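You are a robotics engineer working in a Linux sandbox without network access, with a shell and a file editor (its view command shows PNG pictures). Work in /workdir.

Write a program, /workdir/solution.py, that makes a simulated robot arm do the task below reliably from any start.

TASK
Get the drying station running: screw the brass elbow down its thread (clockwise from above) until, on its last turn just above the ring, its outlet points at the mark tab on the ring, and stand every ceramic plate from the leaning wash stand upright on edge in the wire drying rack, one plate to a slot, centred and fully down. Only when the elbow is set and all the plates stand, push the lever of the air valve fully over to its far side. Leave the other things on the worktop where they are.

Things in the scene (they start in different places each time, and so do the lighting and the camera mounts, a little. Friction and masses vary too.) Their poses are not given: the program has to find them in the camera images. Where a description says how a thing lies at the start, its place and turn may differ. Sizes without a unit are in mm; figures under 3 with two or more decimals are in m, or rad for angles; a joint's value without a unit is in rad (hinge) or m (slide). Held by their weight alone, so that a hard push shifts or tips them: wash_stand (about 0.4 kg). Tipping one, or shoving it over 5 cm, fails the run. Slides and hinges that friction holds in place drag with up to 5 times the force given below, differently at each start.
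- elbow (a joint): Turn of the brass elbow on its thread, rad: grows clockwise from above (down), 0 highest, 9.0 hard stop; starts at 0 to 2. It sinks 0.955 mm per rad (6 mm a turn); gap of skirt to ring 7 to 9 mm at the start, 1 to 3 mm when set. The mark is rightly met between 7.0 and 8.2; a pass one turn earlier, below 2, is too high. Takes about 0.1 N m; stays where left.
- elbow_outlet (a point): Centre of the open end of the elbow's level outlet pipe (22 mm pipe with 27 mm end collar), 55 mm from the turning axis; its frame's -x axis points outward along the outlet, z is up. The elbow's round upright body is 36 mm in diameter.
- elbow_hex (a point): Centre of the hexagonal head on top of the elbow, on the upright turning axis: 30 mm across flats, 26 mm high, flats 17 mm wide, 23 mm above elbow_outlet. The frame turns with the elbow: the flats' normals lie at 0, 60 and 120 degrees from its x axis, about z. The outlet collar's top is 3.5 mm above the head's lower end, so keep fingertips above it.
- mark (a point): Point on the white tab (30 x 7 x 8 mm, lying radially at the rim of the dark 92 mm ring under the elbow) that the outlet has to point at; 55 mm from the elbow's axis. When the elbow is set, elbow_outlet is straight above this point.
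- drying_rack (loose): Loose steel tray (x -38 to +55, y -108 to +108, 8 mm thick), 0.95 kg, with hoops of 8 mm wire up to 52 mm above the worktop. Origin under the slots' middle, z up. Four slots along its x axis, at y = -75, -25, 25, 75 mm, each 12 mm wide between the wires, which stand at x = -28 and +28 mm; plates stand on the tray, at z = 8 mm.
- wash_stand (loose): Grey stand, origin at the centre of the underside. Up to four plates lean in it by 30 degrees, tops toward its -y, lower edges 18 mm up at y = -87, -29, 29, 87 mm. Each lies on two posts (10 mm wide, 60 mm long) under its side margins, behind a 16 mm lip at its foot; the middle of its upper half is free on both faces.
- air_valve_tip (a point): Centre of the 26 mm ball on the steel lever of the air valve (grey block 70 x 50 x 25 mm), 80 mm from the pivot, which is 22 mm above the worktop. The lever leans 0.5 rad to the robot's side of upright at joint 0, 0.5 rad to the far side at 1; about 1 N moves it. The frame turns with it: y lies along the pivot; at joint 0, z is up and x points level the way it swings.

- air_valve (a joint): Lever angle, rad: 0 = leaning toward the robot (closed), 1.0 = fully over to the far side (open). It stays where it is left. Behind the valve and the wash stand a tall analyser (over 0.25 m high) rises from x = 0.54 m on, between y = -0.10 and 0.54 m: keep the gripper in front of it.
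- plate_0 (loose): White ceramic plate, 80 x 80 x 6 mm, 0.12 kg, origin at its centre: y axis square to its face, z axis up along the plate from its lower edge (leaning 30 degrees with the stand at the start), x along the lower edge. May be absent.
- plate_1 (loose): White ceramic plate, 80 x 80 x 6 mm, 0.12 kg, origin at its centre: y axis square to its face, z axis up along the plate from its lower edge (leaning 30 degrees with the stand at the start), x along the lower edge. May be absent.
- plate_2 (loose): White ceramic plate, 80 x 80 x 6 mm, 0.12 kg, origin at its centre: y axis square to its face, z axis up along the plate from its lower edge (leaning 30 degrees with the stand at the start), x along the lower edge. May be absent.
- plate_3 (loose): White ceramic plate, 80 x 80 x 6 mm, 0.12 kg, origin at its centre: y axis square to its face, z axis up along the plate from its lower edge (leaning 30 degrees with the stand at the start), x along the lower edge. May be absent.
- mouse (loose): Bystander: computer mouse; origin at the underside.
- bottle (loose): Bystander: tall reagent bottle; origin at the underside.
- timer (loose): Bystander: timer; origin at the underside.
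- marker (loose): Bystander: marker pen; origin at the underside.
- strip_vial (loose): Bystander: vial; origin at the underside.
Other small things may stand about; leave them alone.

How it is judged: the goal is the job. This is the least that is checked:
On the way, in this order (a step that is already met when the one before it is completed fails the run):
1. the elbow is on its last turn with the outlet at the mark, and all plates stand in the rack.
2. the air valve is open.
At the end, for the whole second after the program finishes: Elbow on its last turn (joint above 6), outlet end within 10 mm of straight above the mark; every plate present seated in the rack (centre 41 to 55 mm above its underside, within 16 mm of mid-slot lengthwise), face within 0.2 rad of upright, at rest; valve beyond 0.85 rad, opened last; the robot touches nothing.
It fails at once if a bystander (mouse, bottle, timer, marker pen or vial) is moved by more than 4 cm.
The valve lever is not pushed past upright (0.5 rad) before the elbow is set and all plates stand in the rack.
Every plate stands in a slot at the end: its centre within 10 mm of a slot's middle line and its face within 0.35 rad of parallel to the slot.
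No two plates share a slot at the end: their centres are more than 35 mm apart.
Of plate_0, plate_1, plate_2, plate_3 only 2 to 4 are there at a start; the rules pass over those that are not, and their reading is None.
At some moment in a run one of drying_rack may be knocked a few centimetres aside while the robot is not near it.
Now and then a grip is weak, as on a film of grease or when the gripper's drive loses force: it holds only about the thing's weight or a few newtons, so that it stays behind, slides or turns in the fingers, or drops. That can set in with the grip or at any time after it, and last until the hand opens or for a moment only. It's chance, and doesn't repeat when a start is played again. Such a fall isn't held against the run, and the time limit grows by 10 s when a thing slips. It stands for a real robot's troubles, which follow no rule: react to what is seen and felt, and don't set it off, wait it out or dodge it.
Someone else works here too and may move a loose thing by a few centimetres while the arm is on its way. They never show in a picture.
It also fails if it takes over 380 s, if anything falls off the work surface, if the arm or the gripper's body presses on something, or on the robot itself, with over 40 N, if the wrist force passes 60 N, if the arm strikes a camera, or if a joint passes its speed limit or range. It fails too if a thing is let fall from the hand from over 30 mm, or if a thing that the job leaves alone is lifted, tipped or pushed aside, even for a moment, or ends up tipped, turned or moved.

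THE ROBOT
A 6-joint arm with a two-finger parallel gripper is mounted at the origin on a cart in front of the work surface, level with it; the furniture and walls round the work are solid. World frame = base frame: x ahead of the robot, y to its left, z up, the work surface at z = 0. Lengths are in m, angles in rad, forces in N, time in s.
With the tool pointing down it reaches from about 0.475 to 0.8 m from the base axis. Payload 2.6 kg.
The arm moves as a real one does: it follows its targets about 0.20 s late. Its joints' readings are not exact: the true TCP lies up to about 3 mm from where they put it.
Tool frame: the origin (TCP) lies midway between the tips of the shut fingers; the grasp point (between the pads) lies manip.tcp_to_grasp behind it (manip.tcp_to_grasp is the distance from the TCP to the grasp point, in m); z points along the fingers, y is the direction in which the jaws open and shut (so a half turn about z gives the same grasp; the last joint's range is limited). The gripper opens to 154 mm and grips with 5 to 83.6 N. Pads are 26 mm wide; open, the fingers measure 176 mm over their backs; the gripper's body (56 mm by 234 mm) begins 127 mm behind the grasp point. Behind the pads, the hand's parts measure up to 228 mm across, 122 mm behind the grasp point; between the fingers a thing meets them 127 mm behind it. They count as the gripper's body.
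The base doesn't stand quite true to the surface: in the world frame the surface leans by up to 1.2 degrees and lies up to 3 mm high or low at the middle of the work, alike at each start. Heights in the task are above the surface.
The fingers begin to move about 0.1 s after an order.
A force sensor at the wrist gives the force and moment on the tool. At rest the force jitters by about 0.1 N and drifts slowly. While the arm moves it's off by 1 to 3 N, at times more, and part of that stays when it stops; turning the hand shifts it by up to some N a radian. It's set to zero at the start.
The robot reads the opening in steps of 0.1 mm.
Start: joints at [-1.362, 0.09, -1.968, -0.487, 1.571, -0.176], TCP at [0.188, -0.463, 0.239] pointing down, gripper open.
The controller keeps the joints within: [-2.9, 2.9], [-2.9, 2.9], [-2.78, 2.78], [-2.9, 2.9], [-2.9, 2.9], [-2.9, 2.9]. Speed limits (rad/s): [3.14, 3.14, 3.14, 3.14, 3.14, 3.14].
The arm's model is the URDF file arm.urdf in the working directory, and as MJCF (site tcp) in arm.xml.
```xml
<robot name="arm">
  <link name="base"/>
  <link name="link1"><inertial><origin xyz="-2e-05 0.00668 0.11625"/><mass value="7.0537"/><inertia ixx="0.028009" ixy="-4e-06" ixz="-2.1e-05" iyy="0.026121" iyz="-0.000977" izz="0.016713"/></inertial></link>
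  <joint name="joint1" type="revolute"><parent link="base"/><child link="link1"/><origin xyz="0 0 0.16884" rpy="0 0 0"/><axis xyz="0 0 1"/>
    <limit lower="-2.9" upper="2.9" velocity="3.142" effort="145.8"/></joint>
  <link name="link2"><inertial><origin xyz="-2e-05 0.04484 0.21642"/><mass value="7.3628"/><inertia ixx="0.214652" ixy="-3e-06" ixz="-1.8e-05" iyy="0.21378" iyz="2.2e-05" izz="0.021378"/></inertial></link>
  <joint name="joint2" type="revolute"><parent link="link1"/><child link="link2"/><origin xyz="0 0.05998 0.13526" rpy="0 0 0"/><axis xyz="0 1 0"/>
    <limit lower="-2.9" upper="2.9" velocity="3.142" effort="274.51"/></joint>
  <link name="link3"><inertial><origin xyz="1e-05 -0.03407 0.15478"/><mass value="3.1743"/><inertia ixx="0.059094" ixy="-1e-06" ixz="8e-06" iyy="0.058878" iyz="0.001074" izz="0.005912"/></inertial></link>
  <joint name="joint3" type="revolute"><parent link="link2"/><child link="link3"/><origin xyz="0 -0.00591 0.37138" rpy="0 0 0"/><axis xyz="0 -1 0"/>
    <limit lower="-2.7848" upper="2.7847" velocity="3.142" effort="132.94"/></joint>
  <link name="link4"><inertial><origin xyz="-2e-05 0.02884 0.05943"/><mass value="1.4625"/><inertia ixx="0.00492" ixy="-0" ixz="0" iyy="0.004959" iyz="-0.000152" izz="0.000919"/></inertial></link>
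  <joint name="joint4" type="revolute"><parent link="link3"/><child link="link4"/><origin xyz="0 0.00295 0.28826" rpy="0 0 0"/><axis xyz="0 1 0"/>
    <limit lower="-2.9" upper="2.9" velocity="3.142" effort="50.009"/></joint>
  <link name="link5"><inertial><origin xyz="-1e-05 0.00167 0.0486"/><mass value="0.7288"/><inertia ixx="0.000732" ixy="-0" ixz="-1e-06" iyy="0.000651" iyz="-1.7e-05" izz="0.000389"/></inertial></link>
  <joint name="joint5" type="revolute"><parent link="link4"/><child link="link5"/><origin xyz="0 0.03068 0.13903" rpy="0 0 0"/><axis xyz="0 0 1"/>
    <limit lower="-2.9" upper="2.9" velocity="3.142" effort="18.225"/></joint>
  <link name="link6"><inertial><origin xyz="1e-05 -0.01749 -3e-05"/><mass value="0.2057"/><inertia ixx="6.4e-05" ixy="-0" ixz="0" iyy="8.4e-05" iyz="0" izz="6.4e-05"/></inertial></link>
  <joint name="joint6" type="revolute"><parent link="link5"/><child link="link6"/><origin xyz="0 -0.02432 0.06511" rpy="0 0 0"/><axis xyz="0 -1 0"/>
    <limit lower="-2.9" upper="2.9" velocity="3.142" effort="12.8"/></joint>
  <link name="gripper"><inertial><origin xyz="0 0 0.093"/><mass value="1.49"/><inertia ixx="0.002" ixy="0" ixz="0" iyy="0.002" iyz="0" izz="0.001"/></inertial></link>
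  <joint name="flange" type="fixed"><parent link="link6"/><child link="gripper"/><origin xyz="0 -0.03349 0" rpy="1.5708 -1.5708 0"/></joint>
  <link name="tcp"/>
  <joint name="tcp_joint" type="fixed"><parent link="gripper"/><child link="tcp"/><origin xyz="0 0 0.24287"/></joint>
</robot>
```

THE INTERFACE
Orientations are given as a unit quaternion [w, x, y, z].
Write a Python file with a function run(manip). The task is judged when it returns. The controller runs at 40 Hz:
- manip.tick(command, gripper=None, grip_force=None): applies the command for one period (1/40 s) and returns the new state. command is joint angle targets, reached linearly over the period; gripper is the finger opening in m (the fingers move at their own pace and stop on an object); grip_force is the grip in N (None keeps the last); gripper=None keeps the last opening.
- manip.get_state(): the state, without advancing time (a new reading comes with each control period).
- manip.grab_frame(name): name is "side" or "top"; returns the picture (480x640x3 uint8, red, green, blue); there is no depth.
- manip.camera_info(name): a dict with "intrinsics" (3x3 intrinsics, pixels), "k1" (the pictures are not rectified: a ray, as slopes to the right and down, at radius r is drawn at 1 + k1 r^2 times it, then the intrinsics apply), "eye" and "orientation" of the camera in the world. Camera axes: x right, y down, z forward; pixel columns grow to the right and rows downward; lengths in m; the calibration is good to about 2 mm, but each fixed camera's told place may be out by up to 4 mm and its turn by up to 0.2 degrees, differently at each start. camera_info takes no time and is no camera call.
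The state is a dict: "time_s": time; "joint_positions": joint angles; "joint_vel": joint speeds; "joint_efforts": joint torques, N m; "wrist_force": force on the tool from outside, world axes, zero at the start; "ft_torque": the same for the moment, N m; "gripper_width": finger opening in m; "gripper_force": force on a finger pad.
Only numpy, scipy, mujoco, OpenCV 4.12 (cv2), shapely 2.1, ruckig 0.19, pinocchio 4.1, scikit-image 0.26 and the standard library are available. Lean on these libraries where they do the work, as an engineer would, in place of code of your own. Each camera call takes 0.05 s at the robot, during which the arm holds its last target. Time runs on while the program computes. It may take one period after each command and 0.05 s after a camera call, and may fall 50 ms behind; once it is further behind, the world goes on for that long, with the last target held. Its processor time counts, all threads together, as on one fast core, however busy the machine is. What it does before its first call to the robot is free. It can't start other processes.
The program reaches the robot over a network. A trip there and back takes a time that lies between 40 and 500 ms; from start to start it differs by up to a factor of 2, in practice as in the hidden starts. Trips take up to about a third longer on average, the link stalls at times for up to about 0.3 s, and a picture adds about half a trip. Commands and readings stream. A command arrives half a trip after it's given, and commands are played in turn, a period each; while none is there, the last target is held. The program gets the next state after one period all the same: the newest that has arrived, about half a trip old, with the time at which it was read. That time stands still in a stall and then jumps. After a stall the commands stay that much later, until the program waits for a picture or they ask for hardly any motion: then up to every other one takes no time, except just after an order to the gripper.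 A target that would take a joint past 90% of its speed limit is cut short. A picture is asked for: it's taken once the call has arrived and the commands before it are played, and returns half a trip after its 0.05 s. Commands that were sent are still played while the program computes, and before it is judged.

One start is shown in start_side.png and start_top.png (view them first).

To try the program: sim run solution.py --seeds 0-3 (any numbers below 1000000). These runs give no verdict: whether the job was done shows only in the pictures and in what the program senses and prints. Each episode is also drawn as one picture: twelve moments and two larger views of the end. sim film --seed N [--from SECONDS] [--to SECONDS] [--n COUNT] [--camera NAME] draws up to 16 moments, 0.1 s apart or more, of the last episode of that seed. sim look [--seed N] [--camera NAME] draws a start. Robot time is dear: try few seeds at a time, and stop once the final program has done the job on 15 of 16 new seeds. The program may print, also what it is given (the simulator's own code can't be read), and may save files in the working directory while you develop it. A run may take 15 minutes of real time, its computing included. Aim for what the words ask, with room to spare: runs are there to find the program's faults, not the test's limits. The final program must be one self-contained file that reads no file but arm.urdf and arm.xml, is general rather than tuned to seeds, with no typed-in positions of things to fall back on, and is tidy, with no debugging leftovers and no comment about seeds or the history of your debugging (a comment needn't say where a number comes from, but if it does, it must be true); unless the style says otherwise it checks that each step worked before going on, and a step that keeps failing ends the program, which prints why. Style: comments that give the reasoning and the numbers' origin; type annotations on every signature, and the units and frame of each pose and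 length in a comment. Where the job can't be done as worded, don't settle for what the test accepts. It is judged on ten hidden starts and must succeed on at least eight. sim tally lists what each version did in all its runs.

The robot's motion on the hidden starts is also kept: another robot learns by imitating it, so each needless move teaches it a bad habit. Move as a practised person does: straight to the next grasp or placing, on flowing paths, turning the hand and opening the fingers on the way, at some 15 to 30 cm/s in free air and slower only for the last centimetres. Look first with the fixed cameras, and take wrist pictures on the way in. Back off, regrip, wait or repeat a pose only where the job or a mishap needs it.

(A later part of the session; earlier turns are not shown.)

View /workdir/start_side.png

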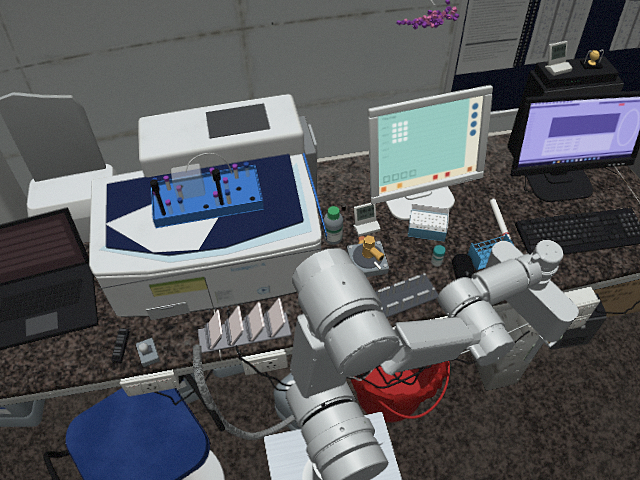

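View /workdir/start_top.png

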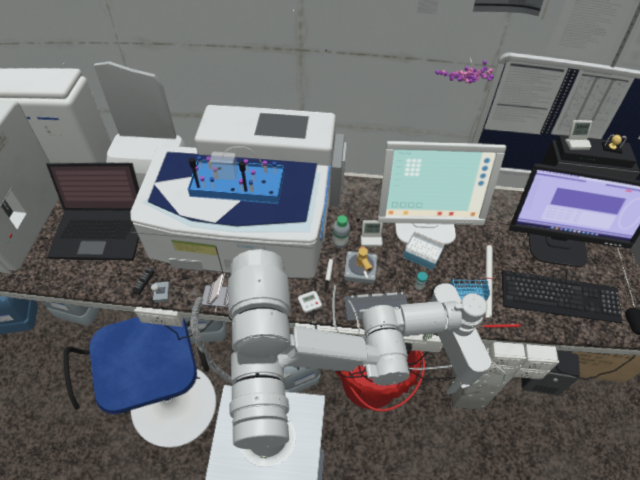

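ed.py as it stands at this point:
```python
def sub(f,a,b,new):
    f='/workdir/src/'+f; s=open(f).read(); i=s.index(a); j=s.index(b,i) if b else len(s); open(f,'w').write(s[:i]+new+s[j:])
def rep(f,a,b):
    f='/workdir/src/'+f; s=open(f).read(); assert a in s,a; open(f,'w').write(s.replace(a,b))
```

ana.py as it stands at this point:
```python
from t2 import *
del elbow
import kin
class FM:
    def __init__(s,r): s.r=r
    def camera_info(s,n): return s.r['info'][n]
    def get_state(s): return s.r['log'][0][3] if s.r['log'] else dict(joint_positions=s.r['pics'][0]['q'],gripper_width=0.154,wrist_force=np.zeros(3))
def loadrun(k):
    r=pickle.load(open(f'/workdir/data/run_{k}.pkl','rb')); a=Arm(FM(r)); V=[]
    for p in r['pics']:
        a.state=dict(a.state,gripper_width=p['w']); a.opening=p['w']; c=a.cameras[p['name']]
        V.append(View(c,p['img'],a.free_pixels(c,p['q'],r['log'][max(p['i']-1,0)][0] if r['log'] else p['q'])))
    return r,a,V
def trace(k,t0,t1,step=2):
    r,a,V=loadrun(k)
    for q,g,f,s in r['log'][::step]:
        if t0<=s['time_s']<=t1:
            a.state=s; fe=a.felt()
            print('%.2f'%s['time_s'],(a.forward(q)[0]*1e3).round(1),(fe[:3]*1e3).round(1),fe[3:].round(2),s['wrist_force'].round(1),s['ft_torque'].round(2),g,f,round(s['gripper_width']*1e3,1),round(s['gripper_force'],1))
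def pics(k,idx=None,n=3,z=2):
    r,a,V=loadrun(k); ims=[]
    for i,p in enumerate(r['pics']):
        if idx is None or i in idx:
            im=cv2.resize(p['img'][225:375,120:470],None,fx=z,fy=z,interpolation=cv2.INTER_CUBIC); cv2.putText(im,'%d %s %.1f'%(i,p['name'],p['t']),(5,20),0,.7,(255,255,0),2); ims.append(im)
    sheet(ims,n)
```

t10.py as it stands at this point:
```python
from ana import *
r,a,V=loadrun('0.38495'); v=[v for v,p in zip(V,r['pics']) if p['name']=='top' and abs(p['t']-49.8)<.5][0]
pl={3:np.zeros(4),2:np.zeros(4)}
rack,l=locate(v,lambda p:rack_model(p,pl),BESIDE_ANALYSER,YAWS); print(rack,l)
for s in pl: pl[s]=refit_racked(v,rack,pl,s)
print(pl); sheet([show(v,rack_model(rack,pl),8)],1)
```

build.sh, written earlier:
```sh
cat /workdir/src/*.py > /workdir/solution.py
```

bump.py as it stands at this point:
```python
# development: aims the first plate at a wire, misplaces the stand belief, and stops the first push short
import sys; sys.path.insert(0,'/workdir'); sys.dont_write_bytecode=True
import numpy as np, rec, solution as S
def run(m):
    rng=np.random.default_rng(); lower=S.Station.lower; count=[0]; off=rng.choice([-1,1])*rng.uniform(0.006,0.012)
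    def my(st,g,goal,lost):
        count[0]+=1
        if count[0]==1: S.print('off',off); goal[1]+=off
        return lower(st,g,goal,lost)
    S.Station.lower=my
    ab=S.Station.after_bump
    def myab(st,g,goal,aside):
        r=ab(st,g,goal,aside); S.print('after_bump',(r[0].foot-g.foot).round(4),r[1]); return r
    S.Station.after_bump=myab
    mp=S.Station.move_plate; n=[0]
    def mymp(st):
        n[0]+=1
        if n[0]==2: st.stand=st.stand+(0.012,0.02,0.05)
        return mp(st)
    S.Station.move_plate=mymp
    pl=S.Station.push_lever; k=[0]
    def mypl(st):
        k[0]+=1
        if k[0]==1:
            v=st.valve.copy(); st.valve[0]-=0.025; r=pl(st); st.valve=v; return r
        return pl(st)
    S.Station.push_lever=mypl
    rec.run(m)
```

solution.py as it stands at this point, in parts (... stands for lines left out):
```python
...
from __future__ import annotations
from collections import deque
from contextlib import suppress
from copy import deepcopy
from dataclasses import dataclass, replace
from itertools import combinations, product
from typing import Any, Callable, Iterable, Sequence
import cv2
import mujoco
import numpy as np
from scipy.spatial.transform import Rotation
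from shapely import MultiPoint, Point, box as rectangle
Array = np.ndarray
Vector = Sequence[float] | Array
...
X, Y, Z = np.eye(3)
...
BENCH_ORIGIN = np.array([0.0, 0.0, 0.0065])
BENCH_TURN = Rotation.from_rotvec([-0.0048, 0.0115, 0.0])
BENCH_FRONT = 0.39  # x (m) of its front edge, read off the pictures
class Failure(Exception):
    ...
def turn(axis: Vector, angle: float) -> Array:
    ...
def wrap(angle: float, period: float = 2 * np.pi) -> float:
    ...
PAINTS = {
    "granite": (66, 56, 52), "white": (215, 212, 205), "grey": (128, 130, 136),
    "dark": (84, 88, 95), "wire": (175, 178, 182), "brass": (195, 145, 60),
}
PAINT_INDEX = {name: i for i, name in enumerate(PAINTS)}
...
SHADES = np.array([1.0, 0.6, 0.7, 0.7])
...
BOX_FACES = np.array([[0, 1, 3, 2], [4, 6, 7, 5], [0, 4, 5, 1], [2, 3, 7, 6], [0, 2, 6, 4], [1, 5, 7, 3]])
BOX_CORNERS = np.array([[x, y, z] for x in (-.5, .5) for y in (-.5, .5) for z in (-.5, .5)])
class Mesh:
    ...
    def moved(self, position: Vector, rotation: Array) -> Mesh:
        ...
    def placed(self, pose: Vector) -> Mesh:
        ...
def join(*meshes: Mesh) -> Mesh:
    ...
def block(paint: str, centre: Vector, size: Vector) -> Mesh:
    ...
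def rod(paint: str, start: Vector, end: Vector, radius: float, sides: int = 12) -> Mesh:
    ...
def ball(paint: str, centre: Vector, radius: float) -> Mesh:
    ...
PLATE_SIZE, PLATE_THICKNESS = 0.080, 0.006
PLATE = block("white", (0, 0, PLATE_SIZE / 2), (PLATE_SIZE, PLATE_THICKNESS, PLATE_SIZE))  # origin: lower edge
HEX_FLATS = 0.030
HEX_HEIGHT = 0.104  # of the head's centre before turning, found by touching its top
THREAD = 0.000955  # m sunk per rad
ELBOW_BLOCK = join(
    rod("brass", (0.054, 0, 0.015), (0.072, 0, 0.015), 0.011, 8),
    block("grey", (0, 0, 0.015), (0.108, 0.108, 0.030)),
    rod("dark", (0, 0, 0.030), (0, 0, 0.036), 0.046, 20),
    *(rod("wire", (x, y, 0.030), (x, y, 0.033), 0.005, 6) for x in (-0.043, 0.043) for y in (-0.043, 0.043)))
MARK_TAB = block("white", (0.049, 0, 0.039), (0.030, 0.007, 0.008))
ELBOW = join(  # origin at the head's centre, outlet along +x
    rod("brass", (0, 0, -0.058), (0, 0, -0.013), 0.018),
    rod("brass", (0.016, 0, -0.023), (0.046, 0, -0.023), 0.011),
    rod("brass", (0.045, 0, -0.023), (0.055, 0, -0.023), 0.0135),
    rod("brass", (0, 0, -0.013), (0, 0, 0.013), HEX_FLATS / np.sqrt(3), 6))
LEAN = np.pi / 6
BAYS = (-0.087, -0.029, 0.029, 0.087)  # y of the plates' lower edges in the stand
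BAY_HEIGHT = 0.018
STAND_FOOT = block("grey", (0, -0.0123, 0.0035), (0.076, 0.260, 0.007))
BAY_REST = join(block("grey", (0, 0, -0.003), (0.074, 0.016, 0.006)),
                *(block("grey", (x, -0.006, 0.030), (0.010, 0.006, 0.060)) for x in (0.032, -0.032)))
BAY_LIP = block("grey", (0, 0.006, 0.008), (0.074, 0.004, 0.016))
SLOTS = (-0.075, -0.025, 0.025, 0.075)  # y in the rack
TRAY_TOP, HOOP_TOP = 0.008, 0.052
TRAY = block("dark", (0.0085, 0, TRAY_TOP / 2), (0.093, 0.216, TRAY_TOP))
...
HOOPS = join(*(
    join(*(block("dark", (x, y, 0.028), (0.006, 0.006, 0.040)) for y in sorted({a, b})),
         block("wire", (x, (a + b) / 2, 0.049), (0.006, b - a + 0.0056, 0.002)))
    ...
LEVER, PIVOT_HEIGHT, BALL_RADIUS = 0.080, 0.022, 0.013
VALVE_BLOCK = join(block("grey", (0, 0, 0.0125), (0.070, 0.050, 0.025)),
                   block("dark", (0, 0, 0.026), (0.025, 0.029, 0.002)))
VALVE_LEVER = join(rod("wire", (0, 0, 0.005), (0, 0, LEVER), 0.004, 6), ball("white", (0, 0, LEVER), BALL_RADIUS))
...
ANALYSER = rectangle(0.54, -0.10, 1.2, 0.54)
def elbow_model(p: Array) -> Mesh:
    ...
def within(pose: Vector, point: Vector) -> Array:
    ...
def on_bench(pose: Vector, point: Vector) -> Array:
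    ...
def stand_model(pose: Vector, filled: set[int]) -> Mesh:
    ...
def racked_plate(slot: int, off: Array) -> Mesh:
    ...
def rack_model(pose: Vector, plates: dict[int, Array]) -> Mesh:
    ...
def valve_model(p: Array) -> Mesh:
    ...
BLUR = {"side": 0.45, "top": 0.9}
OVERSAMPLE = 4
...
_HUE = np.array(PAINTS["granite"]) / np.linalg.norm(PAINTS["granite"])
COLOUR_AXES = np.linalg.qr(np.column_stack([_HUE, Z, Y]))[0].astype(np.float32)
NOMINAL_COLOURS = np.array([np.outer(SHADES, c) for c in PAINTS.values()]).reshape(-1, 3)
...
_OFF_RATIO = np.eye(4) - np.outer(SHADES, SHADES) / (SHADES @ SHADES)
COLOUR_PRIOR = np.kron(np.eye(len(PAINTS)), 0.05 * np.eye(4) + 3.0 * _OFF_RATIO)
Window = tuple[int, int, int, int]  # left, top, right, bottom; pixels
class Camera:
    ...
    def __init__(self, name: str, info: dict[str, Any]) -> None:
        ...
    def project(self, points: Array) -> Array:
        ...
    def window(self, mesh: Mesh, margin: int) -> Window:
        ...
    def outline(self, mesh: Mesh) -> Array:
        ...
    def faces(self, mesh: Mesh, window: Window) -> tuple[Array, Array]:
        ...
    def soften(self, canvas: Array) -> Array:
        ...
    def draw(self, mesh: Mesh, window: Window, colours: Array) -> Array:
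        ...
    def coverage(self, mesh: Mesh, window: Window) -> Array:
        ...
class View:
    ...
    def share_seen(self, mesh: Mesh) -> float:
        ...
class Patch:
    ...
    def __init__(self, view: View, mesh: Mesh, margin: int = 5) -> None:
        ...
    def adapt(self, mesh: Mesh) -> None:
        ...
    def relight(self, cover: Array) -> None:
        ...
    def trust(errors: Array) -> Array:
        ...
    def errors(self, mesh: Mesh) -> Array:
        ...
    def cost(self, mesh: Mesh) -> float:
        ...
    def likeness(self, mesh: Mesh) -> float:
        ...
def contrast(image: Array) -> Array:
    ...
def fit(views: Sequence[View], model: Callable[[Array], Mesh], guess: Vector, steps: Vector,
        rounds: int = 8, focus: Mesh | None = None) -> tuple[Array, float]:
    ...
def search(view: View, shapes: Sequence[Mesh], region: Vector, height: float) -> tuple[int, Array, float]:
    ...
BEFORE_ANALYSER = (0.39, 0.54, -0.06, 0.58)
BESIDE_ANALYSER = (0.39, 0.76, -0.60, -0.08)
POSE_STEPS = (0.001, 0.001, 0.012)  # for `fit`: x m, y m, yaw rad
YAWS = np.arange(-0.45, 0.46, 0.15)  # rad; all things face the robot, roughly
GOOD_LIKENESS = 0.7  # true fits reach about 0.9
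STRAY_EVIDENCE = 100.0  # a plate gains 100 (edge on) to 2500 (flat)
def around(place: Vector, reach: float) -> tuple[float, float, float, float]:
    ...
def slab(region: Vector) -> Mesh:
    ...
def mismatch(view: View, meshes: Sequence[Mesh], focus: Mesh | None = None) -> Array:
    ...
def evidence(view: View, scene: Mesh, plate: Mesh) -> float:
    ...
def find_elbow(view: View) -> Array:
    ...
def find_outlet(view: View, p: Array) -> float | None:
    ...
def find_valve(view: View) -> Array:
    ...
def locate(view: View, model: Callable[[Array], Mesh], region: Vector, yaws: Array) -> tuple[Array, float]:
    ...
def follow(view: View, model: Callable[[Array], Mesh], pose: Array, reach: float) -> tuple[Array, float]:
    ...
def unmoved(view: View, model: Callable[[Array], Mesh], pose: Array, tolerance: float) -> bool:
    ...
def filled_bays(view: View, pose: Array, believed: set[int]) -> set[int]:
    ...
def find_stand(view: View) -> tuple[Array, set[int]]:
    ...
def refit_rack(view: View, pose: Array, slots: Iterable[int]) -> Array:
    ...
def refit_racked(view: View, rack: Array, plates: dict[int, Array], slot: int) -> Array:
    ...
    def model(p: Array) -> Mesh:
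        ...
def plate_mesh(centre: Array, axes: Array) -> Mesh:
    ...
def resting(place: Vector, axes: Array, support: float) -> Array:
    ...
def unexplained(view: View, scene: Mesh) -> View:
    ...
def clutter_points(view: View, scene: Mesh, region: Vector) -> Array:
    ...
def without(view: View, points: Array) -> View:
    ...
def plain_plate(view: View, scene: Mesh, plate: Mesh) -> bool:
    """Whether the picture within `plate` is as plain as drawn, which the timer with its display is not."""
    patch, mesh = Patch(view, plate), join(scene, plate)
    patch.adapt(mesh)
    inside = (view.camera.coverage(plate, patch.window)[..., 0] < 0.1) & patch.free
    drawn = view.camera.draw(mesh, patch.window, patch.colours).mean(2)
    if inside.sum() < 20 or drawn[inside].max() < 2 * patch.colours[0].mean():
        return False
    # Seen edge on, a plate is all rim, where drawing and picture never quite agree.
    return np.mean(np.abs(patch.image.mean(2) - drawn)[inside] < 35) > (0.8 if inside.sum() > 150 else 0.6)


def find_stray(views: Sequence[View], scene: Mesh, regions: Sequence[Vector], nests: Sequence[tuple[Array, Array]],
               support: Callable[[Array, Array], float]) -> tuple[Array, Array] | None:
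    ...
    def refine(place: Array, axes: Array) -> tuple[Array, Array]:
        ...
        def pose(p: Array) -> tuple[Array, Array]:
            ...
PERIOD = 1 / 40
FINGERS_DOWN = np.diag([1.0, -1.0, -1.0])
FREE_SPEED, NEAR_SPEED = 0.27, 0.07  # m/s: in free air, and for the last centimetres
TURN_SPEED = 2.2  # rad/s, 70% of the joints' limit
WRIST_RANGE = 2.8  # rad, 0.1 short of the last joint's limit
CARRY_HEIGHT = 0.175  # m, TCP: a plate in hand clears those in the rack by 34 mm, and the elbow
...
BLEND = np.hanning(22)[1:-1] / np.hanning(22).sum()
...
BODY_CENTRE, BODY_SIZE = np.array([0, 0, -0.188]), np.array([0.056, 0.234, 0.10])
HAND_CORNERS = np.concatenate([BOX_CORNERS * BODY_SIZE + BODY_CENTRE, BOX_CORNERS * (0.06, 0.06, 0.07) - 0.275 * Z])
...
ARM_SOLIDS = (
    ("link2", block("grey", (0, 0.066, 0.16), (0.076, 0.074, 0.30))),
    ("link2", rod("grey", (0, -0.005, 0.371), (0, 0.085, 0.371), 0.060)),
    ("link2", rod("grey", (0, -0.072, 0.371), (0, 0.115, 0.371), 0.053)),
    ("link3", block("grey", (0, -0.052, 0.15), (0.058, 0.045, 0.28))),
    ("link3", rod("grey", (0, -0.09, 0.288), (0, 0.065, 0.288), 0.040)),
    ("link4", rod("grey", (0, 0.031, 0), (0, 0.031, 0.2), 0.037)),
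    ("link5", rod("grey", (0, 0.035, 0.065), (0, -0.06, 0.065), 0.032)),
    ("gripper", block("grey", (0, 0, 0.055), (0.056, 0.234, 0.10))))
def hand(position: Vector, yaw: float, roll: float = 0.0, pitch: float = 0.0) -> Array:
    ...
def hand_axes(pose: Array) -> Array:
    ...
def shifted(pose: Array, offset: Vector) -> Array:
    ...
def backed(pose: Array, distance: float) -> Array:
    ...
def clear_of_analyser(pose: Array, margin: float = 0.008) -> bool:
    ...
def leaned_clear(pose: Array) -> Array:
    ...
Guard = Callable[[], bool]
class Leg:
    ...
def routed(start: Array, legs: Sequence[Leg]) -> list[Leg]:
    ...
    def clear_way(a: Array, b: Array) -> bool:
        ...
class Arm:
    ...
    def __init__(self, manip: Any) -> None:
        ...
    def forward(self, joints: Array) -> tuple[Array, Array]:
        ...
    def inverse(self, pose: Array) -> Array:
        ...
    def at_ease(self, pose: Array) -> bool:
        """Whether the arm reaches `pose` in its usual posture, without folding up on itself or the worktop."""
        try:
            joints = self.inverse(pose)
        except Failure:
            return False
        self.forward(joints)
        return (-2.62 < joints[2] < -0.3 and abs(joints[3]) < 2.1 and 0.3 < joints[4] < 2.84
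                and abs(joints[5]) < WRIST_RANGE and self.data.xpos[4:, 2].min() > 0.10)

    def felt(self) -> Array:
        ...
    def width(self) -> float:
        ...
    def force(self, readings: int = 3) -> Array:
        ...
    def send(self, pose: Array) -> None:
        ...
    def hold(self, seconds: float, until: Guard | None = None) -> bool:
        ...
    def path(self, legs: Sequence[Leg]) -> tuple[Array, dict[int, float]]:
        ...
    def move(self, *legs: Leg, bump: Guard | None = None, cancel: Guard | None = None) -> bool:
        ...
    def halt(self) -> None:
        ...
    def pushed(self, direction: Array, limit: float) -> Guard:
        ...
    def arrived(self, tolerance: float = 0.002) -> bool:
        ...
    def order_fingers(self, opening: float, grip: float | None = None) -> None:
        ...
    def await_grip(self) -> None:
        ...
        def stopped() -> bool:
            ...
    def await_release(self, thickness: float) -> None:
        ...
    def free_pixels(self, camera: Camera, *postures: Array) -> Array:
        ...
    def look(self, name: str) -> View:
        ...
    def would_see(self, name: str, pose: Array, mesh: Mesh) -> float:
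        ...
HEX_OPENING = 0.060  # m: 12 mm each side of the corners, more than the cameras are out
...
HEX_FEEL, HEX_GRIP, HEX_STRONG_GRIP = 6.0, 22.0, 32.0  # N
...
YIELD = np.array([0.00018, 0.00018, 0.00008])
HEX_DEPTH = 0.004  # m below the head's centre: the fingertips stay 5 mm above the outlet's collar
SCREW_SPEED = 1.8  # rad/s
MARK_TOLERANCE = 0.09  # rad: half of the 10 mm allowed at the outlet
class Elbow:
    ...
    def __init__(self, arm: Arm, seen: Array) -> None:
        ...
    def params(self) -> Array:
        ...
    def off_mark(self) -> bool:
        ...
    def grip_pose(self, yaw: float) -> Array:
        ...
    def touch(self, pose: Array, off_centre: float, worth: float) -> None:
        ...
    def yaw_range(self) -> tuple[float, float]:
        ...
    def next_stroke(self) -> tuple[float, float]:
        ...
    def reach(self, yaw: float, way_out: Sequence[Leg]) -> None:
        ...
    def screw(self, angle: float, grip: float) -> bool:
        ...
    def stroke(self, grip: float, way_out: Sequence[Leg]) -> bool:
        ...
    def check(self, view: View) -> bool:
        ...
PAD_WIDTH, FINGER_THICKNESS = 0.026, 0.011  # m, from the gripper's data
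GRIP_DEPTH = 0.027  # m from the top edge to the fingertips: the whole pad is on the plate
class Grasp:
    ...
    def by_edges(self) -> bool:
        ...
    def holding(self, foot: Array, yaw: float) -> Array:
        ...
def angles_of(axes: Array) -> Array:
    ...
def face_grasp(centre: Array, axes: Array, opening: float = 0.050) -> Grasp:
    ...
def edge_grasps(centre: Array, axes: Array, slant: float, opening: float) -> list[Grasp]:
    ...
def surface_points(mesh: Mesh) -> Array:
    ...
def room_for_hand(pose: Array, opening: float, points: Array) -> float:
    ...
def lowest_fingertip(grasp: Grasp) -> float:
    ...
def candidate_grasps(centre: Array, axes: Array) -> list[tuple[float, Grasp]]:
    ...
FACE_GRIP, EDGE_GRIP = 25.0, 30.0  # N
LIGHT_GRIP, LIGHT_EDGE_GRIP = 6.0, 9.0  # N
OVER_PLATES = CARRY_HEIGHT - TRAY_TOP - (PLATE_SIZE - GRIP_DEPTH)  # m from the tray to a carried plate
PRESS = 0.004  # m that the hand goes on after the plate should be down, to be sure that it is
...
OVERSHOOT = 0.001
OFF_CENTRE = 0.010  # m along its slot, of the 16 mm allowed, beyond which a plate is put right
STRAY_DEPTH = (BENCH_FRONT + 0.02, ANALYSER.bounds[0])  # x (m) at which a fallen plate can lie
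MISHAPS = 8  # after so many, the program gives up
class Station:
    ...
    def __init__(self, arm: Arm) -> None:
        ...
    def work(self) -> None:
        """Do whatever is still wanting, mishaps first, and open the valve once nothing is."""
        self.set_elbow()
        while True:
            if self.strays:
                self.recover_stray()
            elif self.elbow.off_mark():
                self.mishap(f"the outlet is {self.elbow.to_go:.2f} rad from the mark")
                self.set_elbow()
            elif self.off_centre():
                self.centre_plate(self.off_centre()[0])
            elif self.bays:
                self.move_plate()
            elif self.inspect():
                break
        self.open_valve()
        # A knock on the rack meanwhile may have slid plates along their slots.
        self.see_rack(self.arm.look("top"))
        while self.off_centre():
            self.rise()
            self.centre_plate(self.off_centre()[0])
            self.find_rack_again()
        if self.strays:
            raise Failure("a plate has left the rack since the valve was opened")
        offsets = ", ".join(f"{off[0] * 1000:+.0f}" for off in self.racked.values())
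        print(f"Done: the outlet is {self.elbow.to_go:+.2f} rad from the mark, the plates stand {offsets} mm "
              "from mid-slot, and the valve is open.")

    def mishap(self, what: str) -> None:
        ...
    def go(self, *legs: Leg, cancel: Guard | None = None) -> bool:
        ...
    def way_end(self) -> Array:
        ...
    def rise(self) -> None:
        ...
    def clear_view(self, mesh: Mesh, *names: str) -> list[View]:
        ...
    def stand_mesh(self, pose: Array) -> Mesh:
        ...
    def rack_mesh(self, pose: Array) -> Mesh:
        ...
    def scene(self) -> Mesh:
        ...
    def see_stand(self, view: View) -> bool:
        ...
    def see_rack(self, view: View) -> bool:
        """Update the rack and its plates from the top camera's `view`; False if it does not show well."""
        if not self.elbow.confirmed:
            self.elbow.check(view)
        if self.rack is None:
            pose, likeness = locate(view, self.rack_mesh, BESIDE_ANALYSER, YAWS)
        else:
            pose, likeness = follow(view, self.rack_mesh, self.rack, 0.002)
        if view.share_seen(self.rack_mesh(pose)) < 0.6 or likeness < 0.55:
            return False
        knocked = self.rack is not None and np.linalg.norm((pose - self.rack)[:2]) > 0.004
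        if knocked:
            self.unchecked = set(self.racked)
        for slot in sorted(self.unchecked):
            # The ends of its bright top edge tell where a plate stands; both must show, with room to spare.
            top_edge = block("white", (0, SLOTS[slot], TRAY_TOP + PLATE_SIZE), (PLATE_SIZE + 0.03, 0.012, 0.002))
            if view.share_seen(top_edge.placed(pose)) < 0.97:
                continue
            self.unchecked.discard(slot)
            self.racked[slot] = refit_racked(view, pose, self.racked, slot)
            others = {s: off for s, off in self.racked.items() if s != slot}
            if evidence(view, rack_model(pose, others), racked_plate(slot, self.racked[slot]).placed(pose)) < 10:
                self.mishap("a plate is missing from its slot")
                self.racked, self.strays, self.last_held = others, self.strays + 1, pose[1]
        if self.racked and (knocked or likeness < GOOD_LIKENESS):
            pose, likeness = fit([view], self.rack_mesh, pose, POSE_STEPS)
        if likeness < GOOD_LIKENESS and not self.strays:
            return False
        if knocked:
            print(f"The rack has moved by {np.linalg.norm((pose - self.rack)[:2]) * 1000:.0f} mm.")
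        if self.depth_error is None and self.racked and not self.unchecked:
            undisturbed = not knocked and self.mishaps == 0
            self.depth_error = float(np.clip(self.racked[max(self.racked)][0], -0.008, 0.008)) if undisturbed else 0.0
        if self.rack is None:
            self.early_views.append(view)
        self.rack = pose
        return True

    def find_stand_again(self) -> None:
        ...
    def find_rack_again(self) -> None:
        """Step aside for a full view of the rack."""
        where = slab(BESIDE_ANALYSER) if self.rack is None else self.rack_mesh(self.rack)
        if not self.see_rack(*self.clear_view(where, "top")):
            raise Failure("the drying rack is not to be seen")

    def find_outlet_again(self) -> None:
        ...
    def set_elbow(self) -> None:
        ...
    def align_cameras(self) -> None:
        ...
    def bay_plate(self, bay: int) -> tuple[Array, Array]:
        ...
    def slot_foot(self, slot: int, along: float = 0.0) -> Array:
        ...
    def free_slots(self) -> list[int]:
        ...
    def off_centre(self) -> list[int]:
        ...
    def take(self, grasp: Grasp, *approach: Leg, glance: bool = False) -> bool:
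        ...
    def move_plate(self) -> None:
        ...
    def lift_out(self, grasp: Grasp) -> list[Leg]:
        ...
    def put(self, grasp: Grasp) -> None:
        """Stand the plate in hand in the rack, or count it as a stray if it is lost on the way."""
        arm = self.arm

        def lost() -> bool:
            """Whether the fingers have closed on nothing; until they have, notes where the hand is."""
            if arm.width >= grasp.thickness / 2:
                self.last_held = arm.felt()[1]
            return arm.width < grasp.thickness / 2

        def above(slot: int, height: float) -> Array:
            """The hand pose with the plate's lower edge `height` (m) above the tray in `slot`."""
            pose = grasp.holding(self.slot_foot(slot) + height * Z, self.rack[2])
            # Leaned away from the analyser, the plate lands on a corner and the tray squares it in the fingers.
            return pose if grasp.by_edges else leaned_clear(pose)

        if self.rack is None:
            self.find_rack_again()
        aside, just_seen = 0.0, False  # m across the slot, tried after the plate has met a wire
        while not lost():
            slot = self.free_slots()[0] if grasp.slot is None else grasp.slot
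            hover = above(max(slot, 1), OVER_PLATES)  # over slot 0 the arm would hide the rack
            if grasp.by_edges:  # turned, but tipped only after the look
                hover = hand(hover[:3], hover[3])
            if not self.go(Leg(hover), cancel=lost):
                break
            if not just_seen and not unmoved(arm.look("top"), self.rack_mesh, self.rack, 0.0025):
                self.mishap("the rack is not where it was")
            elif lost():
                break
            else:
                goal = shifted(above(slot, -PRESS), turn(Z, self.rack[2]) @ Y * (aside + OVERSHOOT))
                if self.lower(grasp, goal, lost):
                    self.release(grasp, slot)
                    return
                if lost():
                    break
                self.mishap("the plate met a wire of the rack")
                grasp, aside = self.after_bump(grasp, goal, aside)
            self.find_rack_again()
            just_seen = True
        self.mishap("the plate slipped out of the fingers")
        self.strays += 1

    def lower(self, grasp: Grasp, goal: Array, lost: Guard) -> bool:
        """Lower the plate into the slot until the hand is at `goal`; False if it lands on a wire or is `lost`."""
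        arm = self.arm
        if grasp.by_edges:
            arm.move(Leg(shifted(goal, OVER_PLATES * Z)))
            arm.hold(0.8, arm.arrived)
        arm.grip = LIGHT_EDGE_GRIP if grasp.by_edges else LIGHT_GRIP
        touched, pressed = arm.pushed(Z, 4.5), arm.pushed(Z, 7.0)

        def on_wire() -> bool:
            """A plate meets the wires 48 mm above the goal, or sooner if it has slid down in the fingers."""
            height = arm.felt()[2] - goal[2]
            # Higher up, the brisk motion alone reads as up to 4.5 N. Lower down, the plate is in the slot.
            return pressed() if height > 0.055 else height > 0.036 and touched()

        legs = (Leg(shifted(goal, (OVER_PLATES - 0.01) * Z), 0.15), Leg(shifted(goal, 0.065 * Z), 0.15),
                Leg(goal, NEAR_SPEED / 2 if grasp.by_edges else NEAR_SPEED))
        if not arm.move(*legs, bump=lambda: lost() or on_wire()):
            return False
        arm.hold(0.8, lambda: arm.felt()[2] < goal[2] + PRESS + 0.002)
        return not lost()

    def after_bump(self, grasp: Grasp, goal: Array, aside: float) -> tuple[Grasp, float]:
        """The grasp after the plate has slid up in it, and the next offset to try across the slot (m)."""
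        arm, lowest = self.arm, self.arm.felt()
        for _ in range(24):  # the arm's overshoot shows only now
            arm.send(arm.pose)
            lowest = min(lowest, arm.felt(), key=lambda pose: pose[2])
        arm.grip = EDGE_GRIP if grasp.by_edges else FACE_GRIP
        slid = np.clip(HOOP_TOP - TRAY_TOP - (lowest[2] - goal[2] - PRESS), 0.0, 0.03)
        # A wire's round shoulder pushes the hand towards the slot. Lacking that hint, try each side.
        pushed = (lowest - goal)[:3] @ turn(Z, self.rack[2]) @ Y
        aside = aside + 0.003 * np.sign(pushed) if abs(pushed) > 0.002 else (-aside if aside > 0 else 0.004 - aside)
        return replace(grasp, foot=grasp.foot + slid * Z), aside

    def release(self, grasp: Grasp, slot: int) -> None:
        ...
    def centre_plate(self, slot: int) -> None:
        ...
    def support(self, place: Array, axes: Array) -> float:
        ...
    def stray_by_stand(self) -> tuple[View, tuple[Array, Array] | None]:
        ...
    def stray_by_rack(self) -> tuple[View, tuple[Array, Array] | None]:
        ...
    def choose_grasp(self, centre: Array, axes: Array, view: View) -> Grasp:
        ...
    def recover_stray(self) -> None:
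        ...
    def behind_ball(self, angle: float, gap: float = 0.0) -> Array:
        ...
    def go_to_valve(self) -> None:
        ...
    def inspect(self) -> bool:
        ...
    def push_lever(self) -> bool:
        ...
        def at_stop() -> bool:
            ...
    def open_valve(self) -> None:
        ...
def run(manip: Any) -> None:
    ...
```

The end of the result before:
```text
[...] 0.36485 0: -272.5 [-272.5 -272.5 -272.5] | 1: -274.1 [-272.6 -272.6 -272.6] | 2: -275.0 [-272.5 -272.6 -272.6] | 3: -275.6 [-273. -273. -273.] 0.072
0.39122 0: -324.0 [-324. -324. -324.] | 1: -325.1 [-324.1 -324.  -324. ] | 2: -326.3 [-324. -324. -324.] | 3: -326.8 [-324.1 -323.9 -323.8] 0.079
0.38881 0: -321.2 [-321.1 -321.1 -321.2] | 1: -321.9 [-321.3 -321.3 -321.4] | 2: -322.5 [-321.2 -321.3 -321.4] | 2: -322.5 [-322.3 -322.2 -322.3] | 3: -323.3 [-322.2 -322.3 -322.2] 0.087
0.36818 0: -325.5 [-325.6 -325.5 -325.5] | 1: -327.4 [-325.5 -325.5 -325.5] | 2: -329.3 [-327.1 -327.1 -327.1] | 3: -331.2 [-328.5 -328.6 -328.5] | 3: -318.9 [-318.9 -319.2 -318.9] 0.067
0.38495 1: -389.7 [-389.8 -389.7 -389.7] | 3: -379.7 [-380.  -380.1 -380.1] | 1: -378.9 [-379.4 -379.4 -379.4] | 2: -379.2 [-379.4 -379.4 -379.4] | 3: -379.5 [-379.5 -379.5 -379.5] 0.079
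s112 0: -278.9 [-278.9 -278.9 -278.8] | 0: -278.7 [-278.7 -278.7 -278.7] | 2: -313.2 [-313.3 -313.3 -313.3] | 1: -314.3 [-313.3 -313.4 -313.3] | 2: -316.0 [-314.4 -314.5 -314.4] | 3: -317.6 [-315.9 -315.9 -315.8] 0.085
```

```bash
cd /workdir && python - <<'E'
from ed import *
rep('i_job.py','''            return False
        knocked = self.rack''','''            return False
        if self.racked:
            pose = refit_rack(view, pose, self.racked)
        knocked = self.rack''')
rep('i_job.py','''        if self.racked and (knocked or likeness < GOOD_LIKENESS):
            pose, likeness = fit([view], self.rack_mesh, pose, POSE_STEPS)
''','''        if likeness < GOOD_LIKENESS:  # it may be better now that the plates are drawn where they stand
            likeness = fit([view], self.rack_mesh, pose, POSE_STEPS, 2)[1]
''')
rep('i_job.py','''        where = slab(BESIDE_ANALYSER) if self.rack is None else self.rack_mesh(self.rack)
''','''        where = slab(BESIDE_ANALYSER)
        if self.rack is not None:  # with its plates, and 5 cm further to either side
            where = block("white", (0, 0, 0.045), (0.09, 0.32, 0.09)).placed(self.rack)
''')
rep('i_job.py','''        aside, just_seen = 0.0, False  # m across the slot, tried after the plate has met a wire
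''','''        aside, retry = 0.0, False  # m across the slot, tried after the plate has met a wire
''')
rep('i_job.py','if not just_seen and not unmoved','if not retry and not unmoved')
rep('i_job.py','''                if self.lower(grasp, goal, lost):''','''                if self.lower(grasp, goal, NEAR_SPEED / 2 if retry or grasp.by_edges else NEAR_SPEED, lost):''')
rep('i_job.py','''            self.find_rack_again()
            just_seen = True
''','''            aimed_at, retry = self.slot_foot(slot), True
            self.find_rack_again()
            if np.linalg.norm(self.slot_foot(slot) - aimed_at) > 0.003:  # that explains the miss
                aside = 0.0
''')
rep('i_job.py','''goal: Array, lost: Guard) -> bool:
        """Lower the plate into the slot until the hand is at `goal`; False if it lands on a wire or is `lost`."""''',
'''goal: Array, speed: float, lost: Guard) -> bool:
        """Lower the hand to `goal`, in the slot at `speed` (m/s); False if the plate lands on a wire or is `lost`."""''')
rep('i_job.py','''        legs = (Leg(shifted(goal, (OVER_PLATES - 0.01) * Z), 0.15), Leg(shifted(goal, 0.065 * Z), 0.15),
                Leg(goal, NEAR_SPEED / 2 if grasp.by_edges else NEAR_SPEED))
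''','''        legs = Leg(shifted(goal, (OVER_PLATES - 0.01) * Z), 0.15), Leg(shifted(goal, 0.065 * Z), 0.15), Leg(goal, speed)
''')
rep('i_job.py','''        slid = np.clip(HOOP_TOP - TRAY_TOP - (lowest[2] - goal[2] - PRESS), 0.0, 0.03)
''','''        # However far it has slid, the fingertips must stay some 1 cm short of the tray.
        most = max(0.0, -grasp.foot[2] - PRESS - (PAD_WIDTH / 2 if grasp.by_edges else 0.0) - 0.01)
        slid = np.clip(HOOP_TOP - TRAY_TOP - (lowest[2] - goal[2] - PRESS), 0.0, most)
''')
s=open('bump.py').read().replace("def my(st,g,goal,lost)","def my(st,g,goal,sp,lost)").replace("lower(st,g,goal,lost)","lower(st,g,goal,sp,lost)").replace("if count[0]==1:","if count[0] in (2,3):")
s=s[:s.index("    mp=S.Station")]+"    rec.run(m)\n"; open('bump2.py','w').write(s)
E
sh build.sh; awk 'length>120' solution.py; sim run rec.py --seeds 507,406 | cut -c1-200 | grep -vE "drawn|follow|unmoved.*True";  sim run bump2.py --seeds 27,28 | cut -c1-200 | grep -vE "drawn|follow|unmoved.*True"
```

```text
seed 507: ran (59.41 s, 1.37 s of it while the program computed)
  peaks (forces smoothed over 0.04 s; joint_speed as a share of its limit): {'wrist_N': 21.47, 'joint_speed': 0.7}; upsets: ['drying_rack knocked at 38.2 s']
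  printed:
    28.1     refit_racked (3, [4.3, -1.8, 4.0, 5.4])
    38.6     refit_racked (2, [-0.7, -2.2, -20.2, -8.8])
    38.6     refit_racked (3, [1.9, -0.6, 2.3, -9.3])
    38.6 The rack has moved by 23 mm.
    42.1     unmoved ('top', False, 0.39)
    42.1 Mishap: the rack is not where it was.
    44.3     refit_racked (2, [-2.1, -0.8, -108.1, -0.7])
    44.4     refit_racked (3, [1.6, -0.3, -105.0, -6.6])
    44.4 The rack has moved by 9 mm.
    53.3     refit_racked (1, [2.7, -1.3, 6.7, 1.5])
    53.3     refit_racked (2, [-2.0, -0.9, -110.3, -1.9])
    53.4     refit_racked (3, [1.4, -0.3, -106.8, -6.7])
    58.0 Done: the outlet is +0.04 rad from the mark, the plates stand +1, -2, +3 mm from mid-slot, and the valve is open.
    data/run_0.37991.pkl
seed 406: ran (57.15 s, 1.0 s of it while the program computed)
  peaks (forces smoothed over 0.04 s; joint_speed as a share of its limit): {'wrist_N': 23.92, 'joint_speed': 0.7}; upsets: ['drying_rack knocked at 30.4 s']
  printed:
    28.0     refit_racked (3, [6.8, -1.8, -8.0, 5.4])
    31.1     unmoved ('top', False, 0.54)
    31.1 Mishap: the rack is not where it was.
    33.0     refit_racked (3, [7.4, -1.2, -126.6, 1.7])
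    33.0 The rack has moved by 31 mm.
    41.8     refit_racked (2, [-2.0, -1.4, -0.8, 4.0])
    51.6     refit_racked (1, [-1.8, -1.6, -3.2, 2.4])
    51.6     refit_racked (2, [-1.9, -1.4, -1.0, 2.9])
    51.6     refit_racked (3, [7.7, -1.2, -127.0, 1.7])
    55.8 Done: the outlet is +0.01 rad from the mark, the plates stand +8, -2, -2 mm from mid-slot, and the valve is open.
    data/run_0.39373.pkl
2 run
seed 27: ran (46.64 s, 1.03 s of it while the program computed)
  peaks (forces smoothed over 0.04 s; joint_speed as a share of its limit): {'wrist_N': 31.27, 'joint_speed': 0.73}; upsets: ['drying_rack was moved 32 mm at 2.1 s']
  printed:
    30.1     refit_racked (3, [4.7, -2.3, -3.1, 9.7])
    33.6 off 0.006628336493360488
    40.2     refit_racked (2, [0.3, 0.8, -13.9, -2.1])
    40.3     refit_racked (3, [5.1, -2.0, -0.6, 11.9])
    45.2 Done: the outlet is +0.02 rad from the mark, the plates stand +5, +0 mm from mid-slot, and the valve is open.
    data/run_0.37661.pkl
seed 28: ran (68.11 s, 1.57 s of it while the program computed)
  peaks (forces smoothed over 0.04 s; joint_speed as a share of its limit): {'wrist_N': 20.23, 'joint_speed': 0.74}; upsets: ['drying_rack knocked at 59.3 s']
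  printed:
    26.5     refit_racked (3, [4.8, -2.1, -6.6, 7.1])
    29.3 off 0.009317447561674064
    36.0     refit_racked (2, [0.0, 0.6, -28.3, 1.6])
    36.1     refit_racked (3, [5.1, -2.2, -3.2, 16.6])
    36.1 The rack has moved by 5 mm.
    39.3 off 0.009317447561674064
    46.4     refit_racked (1, [-2.3, 0.2, -33.0, 5.7])
    46.4     refit_racked (2, [-1.6, 0.7, -31.0, -0.1])
    46.5     refit_racked (3, [15.2, -1.2, 10.0, 14.6])
    46.5 The rack has moved by 4 mm.
    52.4 Mishap: a plate stands +15 mm from the middle of its slot.
    61.9     refit_racked (0, [3.7, -4.2, -17.4, -2.7])
    61.9     refit_racked (1, [0.5, -0.1, -53.9, -14.0])
    61.9     refit_racked (2, [1.6, 1.4, -34.3, -12.0])
    61.9     refit_racked (3, [-5.7, -2.2, -6.2, -9.1])
    61.9 The rack has moved by 21 mm.
    66.7 Done: the outlet is +0.01 rad from the mark, the plates stand -6, +2, +1, +4 mm from mid-slot, and the valve is open.
    data/run_0.40037.pkl
2 run
```

```bash
cd /workdir && cp data/run_0.40037.pkl data/run_s28.pkl; cat > t10.py <<'E'
from ana import *
r,a,V=loadrun('s28'); v=[v for v,p in zip(V,r['pics']) if p['name']=='top' and abs(p['t']-46.4)<.5][0]
pl={3:np.array([5.1, -2.2, -3.2, 16.6])/1e3,2:np.array([-1.6, 0.7, -31.0, -0.1])/1e3,1:np.array([-2.3, 0.2, -33.0, 5.7])/1e3}
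rack,l=locate(v,lambda p:rack_model(p,pl),BESIDE_ANALYSER,YAWS); rack=refit_rack(v,rack,pl); print(rack,l)
model=lambda p: rack_model(rack,{**pl,3:p})
trials = [np.array([x, 0, lean, 0]) for x in np.arange(-0.028, 0.029, 0.008) for lean in (-0.07, 0.0, 0.07)]
focus=join(*(racked_plate(3,p) for p in trials)).placed(rack)
P=Patch(v,focus,10); P.adapt(model(pl[3])); print(P.colours[4:8].round())
P.colours[4:8] = np.outer(SHADES, np.percentile(P.image[P.near], 99, axis=0));print(P.colours[4:8].round())
print(np.array([round(P.cost(model(p))) for p in trials]).reshape(-1,3).T)
best=min(trials,key=lambda p:P.cost(model(p)))
ims=[]
for n in (1,2,3,5,10,20):
    p=fit([v],model,best,(0.003,0.001,0.015,0.03),n,focus)[0]; print(n,p)
p=refit_racked(v,rack,pl,3); print(p, mismatch(v,[model(p),model(pl[3]),model(fit([v],model,pl[3],(0.003,0.001,0.015,0.03),10,focus)[0])],focus))
for p in (pl[3],best,p): ims.append(show(v,model(p),8))
sheet(ims,1)
E
python t10.py
```

View /tmp/a.png

```text
[ 0.48   -0.2992 -0.076 ] 0.9483774900436401
[[256. 263. 262.]
 [138. 143. 142.]
 [172. 177. 176.]
 [173. 178. 177.]]
[[205. 210. 208.]
 [123. 126. 125.]
 [144. 147. 146.]
 [144. 147. 146.]]
[[773 751 736 724 709 696 683 668]
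 [662 646 631 609 589 587 592 592]
 [679 650 625 600 575 570 569 572]]
1 [0.0181 0.0001 0.049  0.0152]
2 [ 0.017  -0.0008  0.0286  0.0245]
3 [ 0.0145 -0.0005  0.0296  0.0187]
5 [ 0.0101 -0.0011  0.0174  0.0134]
10 [ 0.006  -0.002   0.0042  0.0137]
20 [ 0.006  -0.002   0.0042  0.0137]
[ 0.006  -0.002   0.0042  0.0137] [175.3465 178.6986 178.2158]
```

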